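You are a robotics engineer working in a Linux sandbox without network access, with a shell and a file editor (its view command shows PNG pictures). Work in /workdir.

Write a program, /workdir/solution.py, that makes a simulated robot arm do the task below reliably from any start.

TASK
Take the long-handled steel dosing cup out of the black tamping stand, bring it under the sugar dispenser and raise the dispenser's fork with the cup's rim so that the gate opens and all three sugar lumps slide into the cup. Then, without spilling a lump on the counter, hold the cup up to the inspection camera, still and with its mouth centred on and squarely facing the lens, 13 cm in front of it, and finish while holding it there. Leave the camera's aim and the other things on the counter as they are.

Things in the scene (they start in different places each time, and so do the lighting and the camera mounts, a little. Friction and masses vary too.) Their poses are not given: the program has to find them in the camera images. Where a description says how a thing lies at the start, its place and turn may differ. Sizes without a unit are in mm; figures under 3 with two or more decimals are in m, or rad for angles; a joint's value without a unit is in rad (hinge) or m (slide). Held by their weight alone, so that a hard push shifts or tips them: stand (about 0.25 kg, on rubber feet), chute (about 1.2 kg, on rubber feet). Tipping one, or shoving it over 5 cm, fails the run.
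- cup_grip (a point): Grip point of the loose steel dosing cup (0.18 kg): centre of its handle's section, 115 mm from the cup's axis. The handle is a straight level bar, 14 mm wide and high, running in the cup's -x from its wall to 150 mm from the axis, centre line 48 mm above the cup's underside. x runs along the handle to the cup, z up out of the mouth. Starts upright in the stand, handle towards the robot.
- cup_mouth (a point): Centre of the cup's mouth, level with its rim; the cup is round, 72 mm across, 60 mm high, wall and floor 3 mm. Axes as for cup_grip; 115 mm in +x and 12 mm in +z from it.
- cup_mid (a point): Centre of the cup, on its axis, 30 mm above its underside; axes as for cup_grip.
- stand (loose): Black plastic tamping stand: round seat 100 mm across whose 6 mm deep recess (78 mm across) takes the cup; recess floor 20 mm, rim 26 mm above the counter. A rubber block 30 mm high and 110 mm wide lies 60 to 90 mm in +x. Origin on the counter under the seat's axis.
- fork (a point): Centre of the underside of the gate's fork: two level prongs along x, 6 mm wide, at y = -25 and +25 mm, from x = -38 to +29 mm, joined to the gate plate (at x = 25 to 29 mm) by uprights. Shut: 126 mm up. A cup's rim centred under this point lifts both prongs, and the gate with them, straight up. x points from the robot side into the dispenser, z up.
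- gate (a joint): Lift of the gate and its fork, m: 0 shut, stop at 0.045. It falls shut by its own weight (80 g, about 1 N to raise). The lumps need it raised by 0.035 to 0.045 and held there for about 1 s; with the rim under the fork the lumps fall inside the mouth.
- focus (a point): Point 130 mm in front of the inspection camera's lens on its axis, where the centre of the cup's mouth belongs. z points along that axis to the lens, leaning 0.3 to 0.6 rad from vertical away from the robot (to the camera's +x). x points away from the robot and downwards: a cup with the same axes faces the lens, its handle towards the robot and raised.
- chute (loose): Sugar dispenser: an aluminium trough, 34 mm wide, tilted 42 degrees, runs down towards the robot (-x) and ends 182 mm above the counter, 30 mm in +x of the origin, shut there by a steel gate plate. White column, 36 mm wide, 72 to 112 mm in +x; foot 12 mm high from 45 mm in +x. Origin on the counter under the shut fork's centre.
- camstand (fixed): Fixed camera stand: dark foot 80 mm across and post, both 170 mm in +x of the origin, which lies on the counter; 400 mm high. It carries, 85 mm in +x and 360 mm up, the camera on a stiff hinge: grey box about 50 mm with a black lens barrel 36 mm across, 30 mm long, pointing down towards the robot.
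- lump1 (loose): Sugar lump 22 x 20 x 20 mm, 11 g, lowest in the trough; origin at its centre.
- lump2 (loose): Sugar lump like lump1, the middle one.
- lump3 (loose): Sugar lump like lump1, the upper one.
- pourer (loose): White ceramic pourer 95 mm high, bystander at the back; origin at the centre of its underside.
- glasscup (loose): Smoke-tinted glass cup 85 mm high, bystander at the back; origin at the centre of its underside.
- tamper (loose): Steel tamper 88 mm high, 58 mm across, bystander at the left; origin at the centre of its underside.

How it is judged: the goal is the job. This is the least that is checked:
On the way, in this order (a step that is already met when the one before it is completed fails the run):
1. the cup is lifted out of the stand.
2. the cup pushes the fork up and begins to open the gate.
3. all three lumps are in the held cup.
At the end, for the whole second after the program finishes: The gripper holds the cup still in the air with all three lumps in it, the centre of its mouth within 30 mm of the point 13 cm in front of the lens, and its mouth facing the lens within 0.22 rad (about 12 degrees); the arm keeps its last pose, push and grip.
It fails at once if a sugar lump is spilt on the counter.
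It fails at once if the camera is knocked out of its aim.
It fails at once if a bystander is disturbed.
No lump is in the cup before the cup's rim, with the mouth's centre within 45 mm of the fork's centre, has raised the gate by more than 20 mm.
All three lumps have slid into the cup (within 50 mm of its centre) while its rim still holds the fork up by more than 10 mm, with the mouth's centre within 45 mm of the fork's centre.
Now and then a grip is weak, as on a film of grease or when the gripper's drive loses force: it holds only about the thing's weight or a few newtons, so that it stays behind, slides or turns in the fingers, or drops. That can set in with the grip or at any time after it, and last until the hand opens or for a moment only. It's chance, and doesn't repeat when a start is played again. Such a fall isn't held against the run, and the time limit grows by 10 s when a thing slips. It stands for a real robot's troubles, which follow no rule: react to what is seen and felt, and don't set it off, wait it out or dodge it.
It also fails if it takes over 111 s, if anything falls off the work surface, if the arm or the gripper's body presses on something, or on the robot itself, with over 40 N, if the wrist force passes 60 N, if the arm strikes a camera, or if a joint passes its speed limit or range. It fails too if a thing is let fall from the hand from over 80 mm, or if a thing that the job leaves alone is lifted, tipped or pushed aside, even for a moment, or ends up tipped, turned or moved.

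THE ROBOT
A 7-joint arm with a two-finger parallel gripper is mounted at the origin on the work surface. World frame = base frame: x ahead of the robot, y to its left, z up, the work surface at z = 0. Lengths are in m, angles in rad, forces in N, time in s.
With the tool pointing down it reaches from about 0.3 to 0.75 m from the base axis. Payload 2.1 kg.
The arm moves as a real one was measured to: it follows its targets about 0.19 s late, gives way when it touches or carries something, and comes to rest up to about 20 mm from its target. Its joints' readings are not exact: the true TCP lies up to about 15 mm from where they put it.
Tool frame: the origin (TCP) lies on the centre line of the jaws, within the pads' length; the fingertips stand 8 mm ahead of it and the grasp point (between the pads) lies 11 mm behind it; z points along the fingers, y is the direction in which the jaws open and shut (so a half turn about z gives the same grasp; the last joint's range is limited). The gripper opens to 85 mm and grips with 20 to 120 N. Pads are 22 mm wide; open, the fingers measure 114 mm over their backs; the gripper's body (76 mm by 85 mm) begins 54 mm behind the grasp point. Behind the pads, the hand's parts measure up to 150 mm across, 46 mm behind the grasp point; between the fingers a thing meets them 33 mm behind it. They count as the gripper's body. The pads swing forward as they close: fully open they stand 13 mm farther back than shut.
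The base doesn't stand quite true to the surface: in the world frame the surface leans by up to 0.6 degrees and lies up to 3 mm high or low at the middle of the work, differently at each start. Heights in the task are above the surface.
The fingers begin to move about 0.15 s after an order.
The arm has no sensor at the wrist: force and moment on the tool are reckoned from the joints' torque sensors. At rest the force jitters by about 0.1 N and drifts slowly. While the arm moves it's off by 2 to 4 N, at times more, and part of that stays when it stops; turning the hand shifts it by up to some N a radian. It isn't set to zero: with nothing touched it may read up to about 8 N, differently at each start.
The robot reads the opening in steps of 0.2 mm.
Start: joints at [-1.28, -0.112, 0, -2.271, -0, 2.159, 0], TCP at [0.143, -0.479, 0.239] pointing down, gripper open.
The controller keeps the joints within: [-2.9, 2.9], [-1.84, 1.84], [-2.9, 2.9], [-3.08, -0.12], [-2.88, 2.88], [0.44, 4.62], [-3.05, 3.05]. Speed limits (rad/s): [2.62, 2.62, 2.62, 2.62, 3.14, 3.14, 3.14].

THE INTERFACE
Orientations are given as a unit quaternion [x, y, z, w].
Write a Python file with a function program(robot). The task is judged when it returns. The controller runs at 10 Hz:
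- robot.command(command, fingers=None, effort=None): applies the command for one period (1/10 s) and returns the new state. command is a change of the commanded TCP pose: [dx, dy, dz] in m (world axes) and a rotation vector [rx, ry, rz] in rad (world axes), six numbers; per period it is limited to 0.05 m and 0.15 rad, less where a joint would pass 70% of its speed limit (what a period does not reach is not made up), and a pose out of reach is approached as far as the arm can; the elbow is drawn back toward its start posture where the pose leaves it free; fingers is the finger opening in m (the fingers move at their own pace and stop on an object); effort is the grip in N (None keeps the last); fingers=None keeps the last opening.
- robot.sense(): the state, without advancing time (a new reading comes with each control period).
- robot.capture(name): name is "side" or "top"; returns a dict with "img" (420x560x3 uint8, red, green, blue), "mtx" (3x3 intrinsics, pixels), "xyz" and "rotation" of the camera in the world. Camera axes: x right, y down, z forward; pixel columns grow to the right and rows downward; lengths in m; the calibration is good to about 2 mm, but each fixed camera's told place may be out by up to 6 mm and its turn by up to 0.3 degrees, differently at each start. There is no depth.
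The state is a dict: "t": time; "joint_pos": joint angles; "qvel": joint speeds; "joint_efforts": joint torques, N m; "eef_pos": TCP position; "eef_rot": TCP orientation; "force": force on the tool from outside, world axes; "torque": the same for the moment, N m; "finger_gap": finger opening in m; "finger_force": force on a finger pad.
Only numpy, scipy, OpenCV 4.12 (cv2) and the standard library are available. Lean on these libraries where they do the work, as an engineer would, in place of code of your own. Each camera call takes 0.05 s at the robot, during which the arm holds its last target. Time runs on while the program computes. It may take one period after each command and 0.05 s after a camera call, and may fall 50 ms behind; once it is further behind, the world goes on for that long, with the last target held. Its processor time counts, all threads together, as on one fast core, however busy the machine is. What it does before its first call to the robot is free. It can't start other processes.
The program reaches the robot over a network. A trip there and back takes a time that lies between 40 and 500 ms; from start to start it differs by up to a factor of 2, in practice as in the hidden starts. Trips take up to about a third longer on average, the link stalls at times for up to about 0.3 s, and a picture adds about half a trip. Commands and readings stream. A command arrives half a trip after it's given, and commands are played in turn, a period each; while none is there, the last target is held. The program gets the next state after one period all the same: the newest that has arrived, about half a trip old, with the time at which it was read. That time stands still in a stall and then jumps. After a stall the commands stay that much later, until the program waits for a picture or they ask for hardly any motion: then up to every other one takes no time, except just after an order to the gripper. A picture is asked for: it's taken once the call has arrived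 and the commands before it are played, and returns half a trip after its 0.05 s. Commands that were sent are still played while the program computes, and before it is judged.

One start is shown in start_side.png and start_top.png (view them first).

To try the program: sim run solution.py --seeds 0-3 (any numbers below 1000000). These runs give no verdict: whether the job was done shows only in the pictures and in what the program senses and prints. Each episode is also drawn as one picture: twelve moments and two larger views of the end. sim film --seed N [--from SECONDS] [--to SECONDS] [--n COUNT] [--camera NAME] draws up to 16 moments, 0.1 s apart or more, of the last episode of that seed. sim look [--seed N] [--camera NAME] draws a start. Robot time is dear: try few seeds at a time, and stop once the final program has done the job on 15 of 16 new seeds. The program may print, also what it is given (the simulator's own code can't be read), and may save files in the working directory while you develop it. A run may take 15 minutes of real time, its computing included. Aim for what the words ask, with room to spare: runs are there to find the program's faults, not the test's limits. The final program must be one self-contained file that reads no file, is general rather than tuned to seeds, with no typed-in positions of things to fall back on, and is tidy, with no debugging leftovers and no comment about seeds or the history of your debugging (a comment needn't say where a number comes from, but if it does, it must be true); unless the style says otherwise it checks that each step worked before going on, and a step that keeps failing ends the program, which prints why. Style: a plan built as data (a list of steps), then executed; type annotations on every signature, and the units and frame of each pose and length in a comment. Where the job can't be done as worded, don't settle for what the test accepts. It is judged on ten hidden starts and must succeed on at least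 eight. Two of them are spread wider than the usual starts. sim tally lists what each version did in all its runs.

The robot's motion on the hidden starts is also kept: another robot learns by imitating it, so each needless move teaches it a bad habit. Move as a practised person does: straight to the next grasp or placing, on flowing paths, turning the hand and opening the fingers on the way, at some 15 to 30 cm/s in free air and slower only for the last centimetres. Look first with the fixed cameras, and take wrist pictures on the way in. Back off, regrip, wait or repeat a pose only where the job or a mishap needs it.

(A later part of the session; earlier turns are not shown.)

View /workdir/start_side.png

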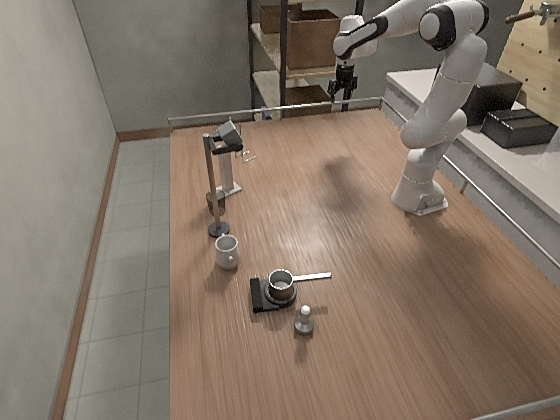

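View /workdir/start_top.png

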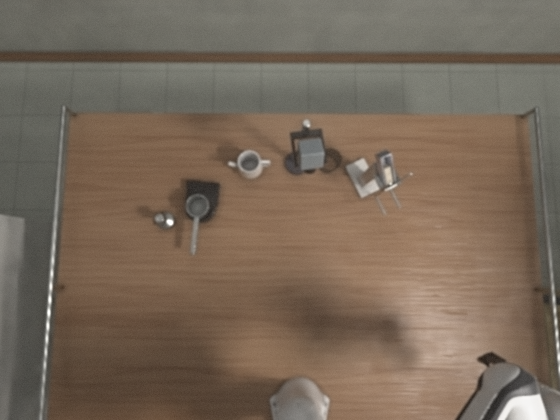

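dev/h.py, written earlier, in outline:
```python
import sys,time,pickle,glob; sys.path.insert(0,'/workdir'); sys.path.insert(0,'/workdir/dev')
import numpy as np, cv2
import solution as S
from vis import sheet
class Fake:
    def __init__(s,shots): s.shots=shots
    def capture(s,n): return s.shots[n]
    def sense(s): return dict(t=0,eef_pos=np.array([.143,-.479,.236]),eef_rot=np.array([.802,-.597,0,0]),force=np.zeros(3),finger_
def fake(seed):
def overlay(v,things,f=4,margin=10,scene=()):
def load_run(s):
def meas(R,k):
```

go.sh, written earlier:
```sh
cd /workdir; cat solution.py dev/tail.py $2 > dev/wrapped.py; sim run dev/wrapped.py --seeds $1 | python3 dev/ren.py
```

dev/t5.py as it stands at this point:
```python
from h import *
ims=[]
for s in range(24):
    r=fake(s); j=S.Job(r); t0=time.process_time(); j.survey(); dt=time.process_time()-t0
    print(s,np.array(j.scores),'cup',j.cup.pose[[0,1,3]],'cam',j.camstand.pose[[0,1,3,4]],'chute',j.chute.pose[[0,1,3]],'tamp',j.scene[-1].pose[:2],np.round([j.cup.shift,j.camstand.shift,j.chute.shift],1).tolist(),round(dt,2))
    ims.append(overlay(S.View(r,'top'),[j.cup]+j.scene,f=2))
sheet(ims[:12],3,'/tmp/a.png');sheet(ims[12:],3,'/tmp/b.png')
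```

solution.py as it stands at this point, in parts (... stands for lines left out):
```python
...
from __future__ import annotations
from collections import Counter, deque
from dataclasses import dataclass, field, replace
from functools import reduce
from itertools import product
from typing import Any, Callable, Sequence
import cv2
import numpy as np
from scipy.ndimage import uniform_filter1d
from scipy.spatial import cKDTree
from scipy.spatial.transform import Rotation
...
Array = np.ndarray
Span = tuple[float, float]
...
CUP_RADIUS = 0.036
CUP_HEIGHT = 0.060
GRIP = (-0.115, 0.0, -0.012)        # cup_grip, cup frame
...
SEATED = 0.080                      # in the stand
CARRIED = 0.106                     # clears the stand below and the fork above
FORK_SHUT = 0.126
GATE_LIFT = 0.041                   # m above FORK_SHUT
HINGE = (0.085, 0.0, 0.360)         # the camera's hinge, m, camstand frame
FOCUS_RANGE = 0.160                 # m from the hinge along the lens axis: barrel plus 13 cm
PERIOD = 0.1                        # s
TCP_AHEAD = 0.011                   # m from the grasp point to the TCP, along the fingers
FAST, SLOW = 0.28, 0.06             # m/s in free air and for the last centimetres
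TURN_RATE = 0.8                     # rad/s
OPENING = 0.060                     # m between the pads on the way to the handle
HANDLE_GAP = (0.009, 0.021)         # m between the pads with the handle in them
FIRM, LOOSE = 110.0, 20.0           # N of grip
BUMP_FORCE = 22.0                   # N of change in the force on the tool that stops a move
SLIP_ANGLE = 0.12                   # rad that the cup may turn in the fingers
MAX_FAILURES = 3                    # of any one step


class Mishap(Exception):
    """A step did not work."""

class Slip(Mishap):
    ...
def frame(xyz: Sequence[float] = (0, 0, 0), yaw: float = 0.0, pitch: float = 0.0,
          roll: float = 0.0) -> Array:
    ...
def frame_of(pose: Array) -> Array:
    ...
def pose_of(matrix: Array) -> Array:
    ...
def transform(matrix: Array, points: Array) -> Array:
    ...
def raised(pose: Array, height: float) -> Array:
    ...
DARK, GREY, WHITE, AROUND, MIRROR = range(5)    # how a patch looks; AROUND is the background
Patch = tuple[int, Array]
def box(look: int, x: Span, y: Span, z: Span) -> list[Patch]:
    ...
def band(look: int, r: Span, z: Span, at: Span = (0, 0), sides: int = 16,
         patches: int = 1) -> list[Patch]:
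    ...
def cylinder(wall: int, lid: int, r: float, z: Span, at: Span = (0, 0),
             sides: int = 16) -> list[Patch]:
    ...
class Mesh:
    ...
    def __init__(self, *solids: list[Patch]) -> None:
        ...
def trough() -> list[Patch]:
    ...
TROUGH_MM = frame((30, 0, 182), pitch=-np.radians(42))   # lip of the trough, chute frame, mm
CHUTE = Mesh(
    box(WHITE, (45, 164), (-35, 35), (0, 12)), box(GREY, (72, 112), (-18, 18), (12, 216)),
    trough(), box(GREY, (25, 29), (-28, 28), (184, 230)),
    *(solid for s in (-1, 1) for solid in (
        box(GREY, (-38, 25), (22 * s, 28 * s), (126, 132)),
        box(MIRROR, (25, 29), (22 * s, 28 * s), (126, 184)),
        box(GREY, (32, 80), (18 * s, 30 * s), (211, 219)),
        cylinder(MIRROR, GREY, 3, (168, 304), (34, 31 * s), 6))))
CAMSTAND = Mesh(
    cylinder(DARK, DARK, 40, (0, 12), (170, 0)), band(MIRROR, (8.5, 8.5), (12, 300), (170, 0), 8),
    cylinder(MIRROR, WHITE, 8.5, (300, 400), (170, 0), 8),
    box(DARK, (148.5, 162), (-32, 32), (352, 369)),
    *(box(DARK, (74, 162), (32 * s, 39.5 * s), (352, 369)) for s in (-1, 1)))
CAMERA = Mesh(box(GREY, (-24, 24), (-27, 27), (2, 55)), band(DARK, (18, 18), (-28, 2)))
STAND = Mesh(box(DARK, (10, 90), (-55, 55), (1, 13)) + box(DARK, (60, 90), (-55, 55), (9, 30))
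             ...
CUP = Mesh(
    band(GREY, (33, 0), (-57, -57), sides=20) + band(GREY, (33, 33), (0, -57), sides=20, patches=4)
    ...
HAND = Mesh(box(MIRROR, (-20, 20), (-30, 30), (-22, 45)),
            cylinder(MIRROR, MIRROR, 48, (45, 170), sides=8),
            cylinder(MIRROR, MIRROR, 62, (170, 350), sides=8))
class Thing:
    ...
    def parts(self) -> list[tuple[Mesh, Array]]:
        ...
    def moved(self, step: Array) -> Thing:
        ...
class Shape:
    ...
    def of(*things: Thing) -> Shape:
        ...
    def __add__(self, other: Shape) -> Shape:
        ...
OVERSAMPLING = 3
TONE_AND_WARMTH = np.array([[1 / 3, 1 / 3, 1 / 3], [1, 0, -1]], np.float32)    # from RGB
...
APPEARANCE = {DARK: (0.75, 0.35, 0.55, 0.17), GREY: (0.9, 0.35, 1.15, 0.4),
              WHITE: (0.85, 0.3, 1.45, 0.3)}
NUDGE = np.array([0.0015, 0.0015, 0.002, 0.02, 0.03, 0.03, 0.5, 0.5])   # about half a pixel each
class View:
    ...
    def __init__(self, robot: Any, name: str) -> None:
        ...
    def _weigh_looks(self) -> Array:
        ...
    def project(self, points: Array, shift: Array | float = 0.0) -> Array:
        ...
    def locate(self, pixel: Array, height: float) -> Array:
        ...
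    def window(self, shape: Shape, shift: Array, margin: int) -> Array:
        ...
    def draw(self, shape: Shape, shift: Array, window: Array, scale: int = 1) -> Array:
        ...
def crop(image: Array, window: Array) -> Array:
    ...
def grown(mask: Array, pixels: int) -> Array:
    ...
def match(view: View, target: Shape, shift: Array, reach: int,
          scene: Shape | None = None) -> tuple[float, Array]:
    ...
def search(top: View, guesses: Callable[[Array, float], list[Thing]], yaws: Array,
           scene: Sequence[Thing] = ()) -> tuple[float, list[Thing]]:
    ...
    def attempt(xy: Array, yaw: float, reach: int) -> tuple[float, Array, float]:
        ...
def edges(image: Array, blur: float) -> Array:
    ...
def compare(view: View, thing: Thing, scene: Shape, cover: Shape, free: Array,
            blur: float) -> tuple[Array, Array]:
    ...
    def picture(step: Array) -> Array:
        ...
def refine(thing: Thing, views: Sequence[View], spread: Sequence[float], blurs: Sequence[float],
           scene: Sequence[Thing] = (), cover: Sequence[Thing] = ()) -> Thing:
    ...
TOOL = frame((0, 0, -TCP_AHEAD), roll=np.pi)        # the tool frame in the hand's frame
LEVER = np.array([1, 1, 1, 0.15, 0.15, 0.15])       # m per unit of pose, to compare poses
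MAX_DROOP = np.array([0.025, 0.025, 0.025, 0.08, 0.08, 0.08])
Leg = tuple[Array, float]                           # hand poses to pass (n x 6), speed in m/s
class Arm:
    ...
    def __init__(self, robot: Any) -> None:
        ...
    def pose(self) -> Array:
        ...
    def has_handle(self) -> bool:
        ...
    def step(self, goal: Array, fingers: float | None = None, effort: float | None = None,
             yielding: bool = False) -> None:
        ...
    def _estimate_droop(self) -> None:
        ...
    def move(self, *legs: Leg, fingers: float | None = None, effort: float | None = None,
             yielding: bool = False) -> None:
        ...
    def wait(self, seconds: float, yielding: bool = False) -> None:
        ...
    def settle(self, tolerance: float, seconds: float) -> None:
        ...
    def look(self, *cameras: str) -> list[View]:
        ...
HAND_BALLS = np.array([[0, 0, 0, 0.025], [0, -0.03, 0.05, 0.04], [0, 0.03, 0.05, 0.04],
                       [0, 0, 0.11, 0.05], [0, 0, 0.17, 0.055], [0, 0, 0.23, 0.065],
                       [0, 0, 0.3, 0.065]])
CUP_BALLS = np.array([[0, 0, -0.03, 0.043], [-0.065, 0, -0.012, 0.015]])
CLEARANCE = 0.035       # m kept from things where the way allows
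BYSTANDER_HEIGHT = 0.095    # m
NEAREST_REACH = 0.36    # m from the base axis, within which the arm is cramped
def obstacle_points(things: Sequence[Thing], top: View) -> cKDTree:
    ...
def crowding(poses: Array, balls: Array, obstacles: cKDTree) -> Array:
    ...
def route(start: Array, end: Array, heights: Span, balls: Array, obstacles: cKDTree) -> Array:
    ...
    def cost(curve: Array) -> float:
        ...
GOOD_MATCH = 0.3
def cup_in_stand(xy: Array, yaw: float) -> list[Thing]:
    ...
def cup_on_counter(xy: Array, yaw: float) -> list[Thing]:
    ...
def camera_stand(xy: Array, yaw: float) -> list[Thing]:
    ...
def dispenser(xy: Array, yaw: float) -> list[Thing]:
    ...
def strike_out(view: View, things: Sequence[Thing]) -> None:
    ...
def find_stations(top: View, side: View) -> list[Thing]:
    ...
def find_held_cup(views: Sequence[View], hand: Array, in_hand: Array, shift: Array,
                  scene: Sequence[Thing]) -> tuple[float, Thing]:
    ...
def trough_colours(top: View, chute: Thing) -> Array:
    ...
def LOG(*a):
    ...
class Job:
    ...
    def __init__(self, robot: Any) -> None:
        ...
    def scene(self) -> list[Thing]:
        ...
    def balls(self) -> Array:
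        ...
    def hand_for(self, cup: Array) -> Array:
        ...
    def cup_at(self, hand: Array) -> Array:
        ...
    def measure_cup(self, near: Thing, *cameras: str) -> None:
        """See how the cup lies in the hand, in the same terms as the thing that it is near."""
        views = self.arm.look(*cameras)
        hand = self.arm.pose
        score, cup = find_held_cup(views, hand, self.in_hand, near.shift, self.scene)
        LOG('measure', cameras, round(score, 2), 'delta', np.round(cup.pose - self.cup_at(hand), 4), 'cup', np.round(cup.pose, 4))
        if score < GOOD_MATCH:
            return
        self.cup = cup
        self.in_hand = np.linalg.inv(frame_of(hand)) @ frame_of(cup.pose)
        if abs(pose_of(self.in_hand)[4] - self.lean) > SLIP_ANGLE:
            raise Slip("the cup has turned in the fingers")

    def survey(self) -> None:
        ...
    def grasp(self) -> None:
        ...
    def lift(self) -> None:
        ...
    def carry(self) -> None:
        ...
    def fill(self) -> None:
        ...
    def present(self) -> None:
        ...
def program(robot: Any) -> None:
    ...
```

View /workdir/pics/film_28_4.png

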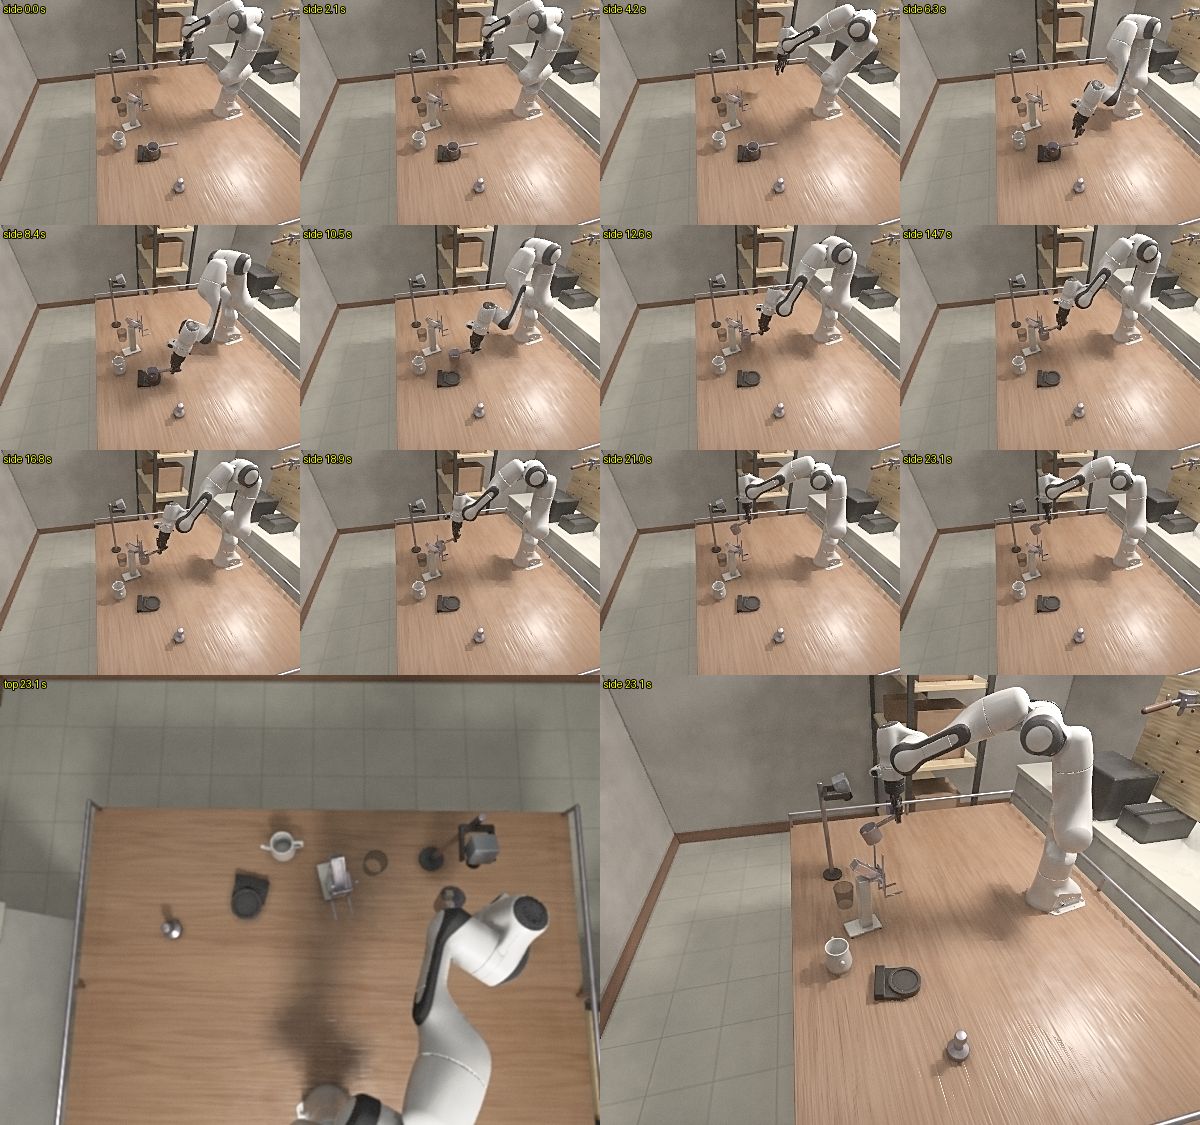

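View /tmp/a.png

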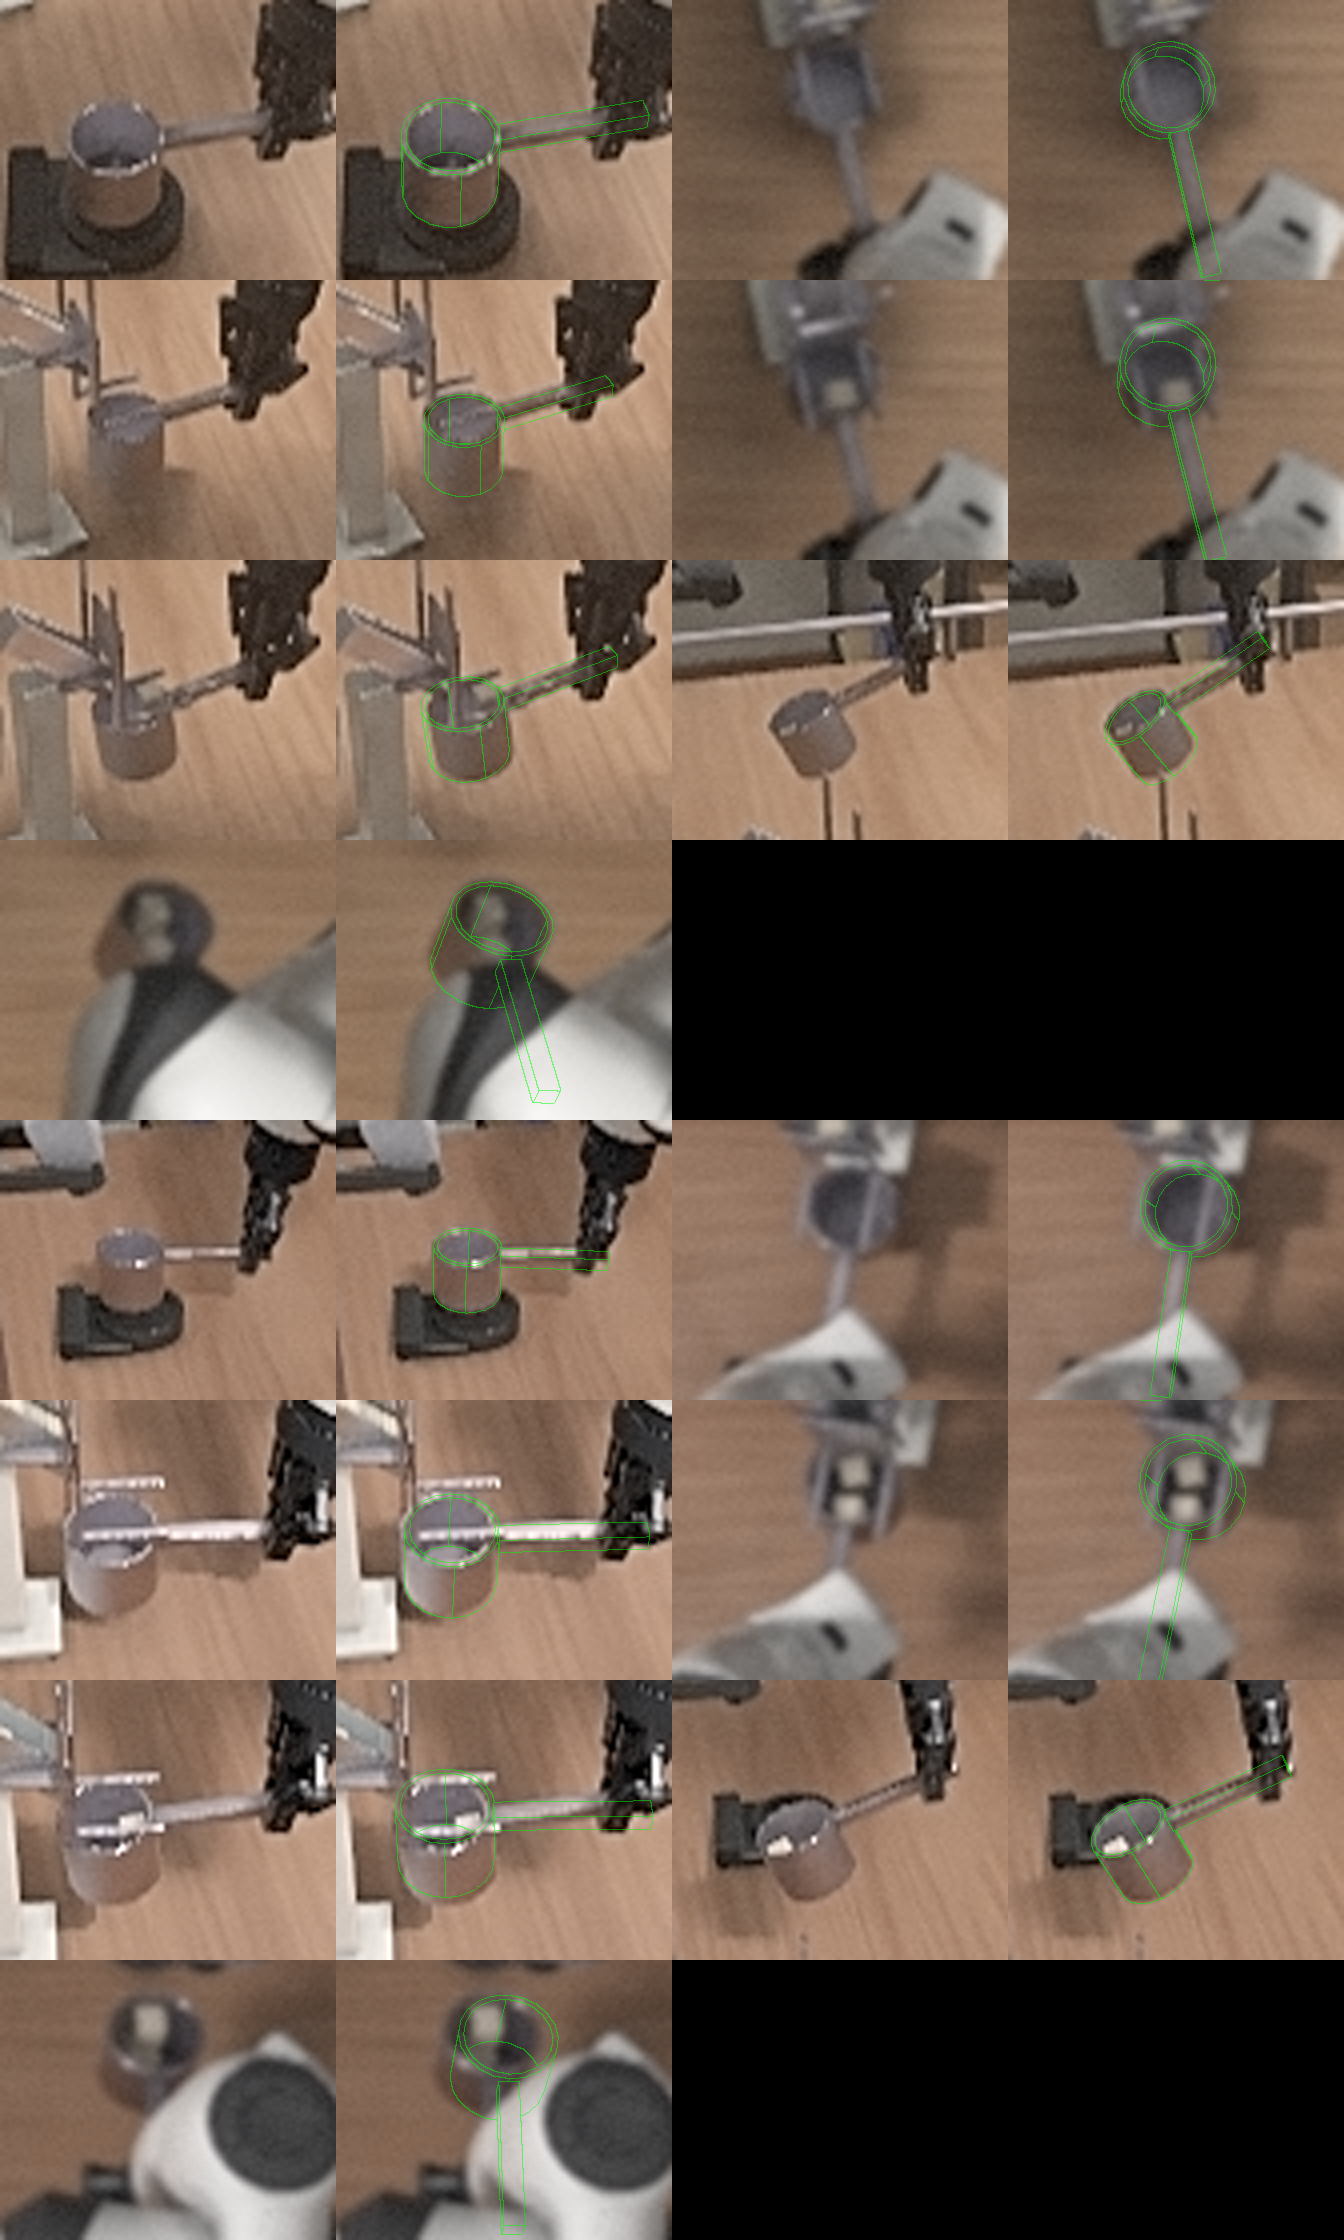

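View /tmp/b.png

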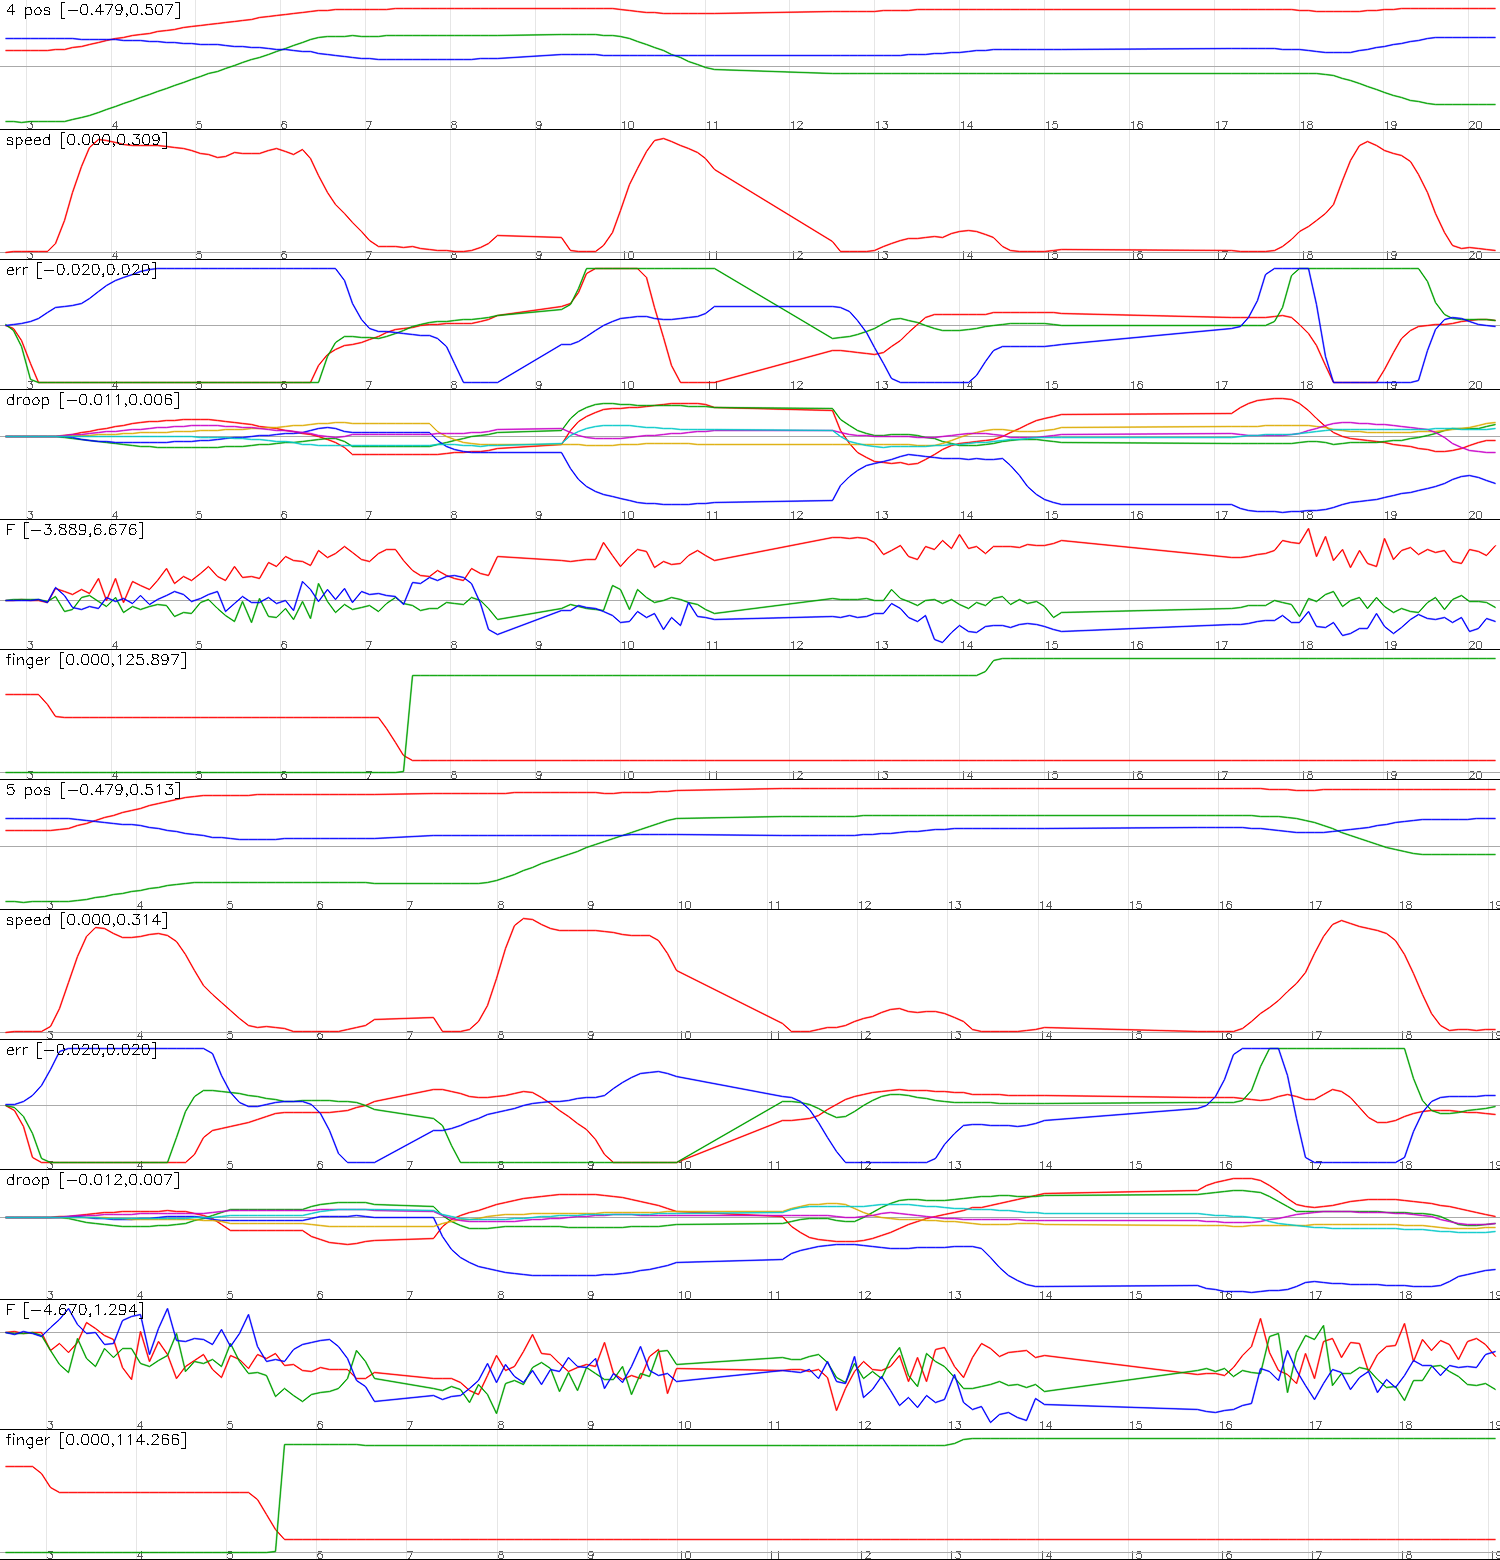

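```bash
cd /workdir; cat > dev/exp1.py <<'E'
def _program(robot):
    job=Job(robot); arm=job.arm
    def snap(tag):
        arm.wait(.4); arm.look("side"); print(tag,arm.state['t'],arm.state['finger_force'],arm.state['finger_gap'],arm.pose)
    job.survey(); job.grasp(); job.lift(); snap('lift'); job.carry(); snap('hover')
    rim = np.r_[job.chute.pose[:2], FORK_SHUT, job.cup.pose[3], 0, 0]
    for h in (-.008,.008,.02,.03,.04):
        arm.move((job.hand_for(raised(rim,h)),SLOW)); arm.wait(.4); snap(h)
    arm.wait(1); snap('held')
    arm.move((job.hand_for(raised(rim,-.015)),SLOW)); snap('down')
    globals()['SLIP_ANGLE']=1
    job.present(); snap('end')
E
cp data/run4.pkl data/runa4.pkl; cp data/run5.pkl data/runa5.pkl; bash dev/go.sh 5 dev/exp1.py | grep -v cands
cat > dev/t8.py <<'E'
from h import *
R=load_run(sys.argv[1]); ims=[]
from scipy.spatial.transform import Rotation as Rot
for n,c,st,k in R['shots'][2:]:
    if n!='side': continue
    v=S.View(Fake({n:c}),n); p=v.project(st['eef_pos']+[.06,0,0]).astype(int); w=np.array([p-[40,28],p+[40,32]])
    im=cv2.resize(S.crop(v.rgb,w),None,fx=5,fy=5,interpolation=cv2.INTER_CUBIC)[...,::-1].copy()
    for y in range(0,300,25): cv2.line(im,(0,y),(12,y),(0,255,0))
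    cv2.putText(im,f"{st['t']:.1f}",(15,20),0,.6,(0,255,255),2); ims.append(im)
sheet(ims,4,'/tmp/a.png')
E
python3 dev/t8.py 5
```

View /tmp/a.png

```text
seed 5: ran (33.87 s, 2.02 s of it while the program computed)
  peaks (forces smoothed over 0.04 s; joint_speed as a share of its limit): {'wrist_N': 3.04, 'joint_speed': 0.4}
  printed:
    cup [ 0.5713 -0.3302  0.08   -0.1529  0.      0.    ] cam [ 0.5741 -0.0727  0.     -0.1052  0.2593  0.    ] chute [ 0.6255  0.2476  0.     -0.1551  0.      0.    ] [[169.0, 21.0], [160.0, 24.0], [188.0, 26.0], [103.0, 4.0]]
    grasp [-0.0026  0.0013  0.0012 -0.0043  0.002   0.008 ] 0.012077999999999998
    measure ('side',) 0.18 delta [ 0.0029  0.0066 -0.0023 -0.0313 -0.0463  0.    ] cup [ 0.5798 -0.3275  0.1092 -0.1773 -0.0618 -0.0124]
    lift 8.2417 107.1523378486745 0.012077999999999998 [ 0.4603 -0.3156  0.1026 -0.143  -0.254  -0.005 ]
    measure ('top', 'side') 0.52 delta [ 0.0049 -0.0076 -0.0075 -0.0036 -0.0292  0.    ] cup [ 0.6244  0.244   0.1023 -0.15   -0.0288  0.0102]
    hover 13.025 107.17690471094102 0.012077999999999998 [ 0.5107  0.2647  0.0968 -0.1516 -0.2587 -0.0018]
    -0.008 15.3167 107.19520853832364 0.012077999999999998 [ 0.5123  0.2758  0.1155 -0.1561 -0.2247  0.0005]
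    0.008 17.4083 107.04756478546187 0.012077999999999998 [ 0.5062  0.2715  0.1327 -0.1469 -0.2202 -0.0049]
    0.02 19.5 107.05864654155448 0.012077999999999998 [ 0.5068  0.2718  0.1464 -0.1465 -0.2245  0.0003]
    0.03 21.4917 111.56946659088135 0.012077999999999998 [ 0.5056  0.2714  0.157  -0.1467 -0.2242  0.0006]
    0.04 23.4833 112.32478022575378 0.012077999999999998 [ 0.5052  0.2714  0.1638 -0.1474 -0.221  -0.0006]
    held 25.375 112.33001589775085 0.012077999999999998 [ 0.5067  0.272   0.1658 -0.147  -0.2222 -0.0003]
    down 27.7667 112.39269733428955 0.012077999999999998 [ 0.5073  0.272   0.1216 -0.1317 -0.2136 -0.0063]
    measure ('side', 'top') 0.43 delta [ 0.0002  0.0123 -0.0059  0.0855  0.0631  0.    ] cup [ 0.6158 -0.0641  0.2018 -0.0226  0.3127  0.0014]
    final [-0.002   0.0133 -0.0036  0.0826  0.0534  0.0014]
    end 32.425 112.41965889930725 0.012077999999999998 [ 0.5006 -0.0582  0.2378 -0.1032  0.0323  0.0016]
seed 5 drawn, picture: /workdir/pics/film_29_5.png
1 run
```

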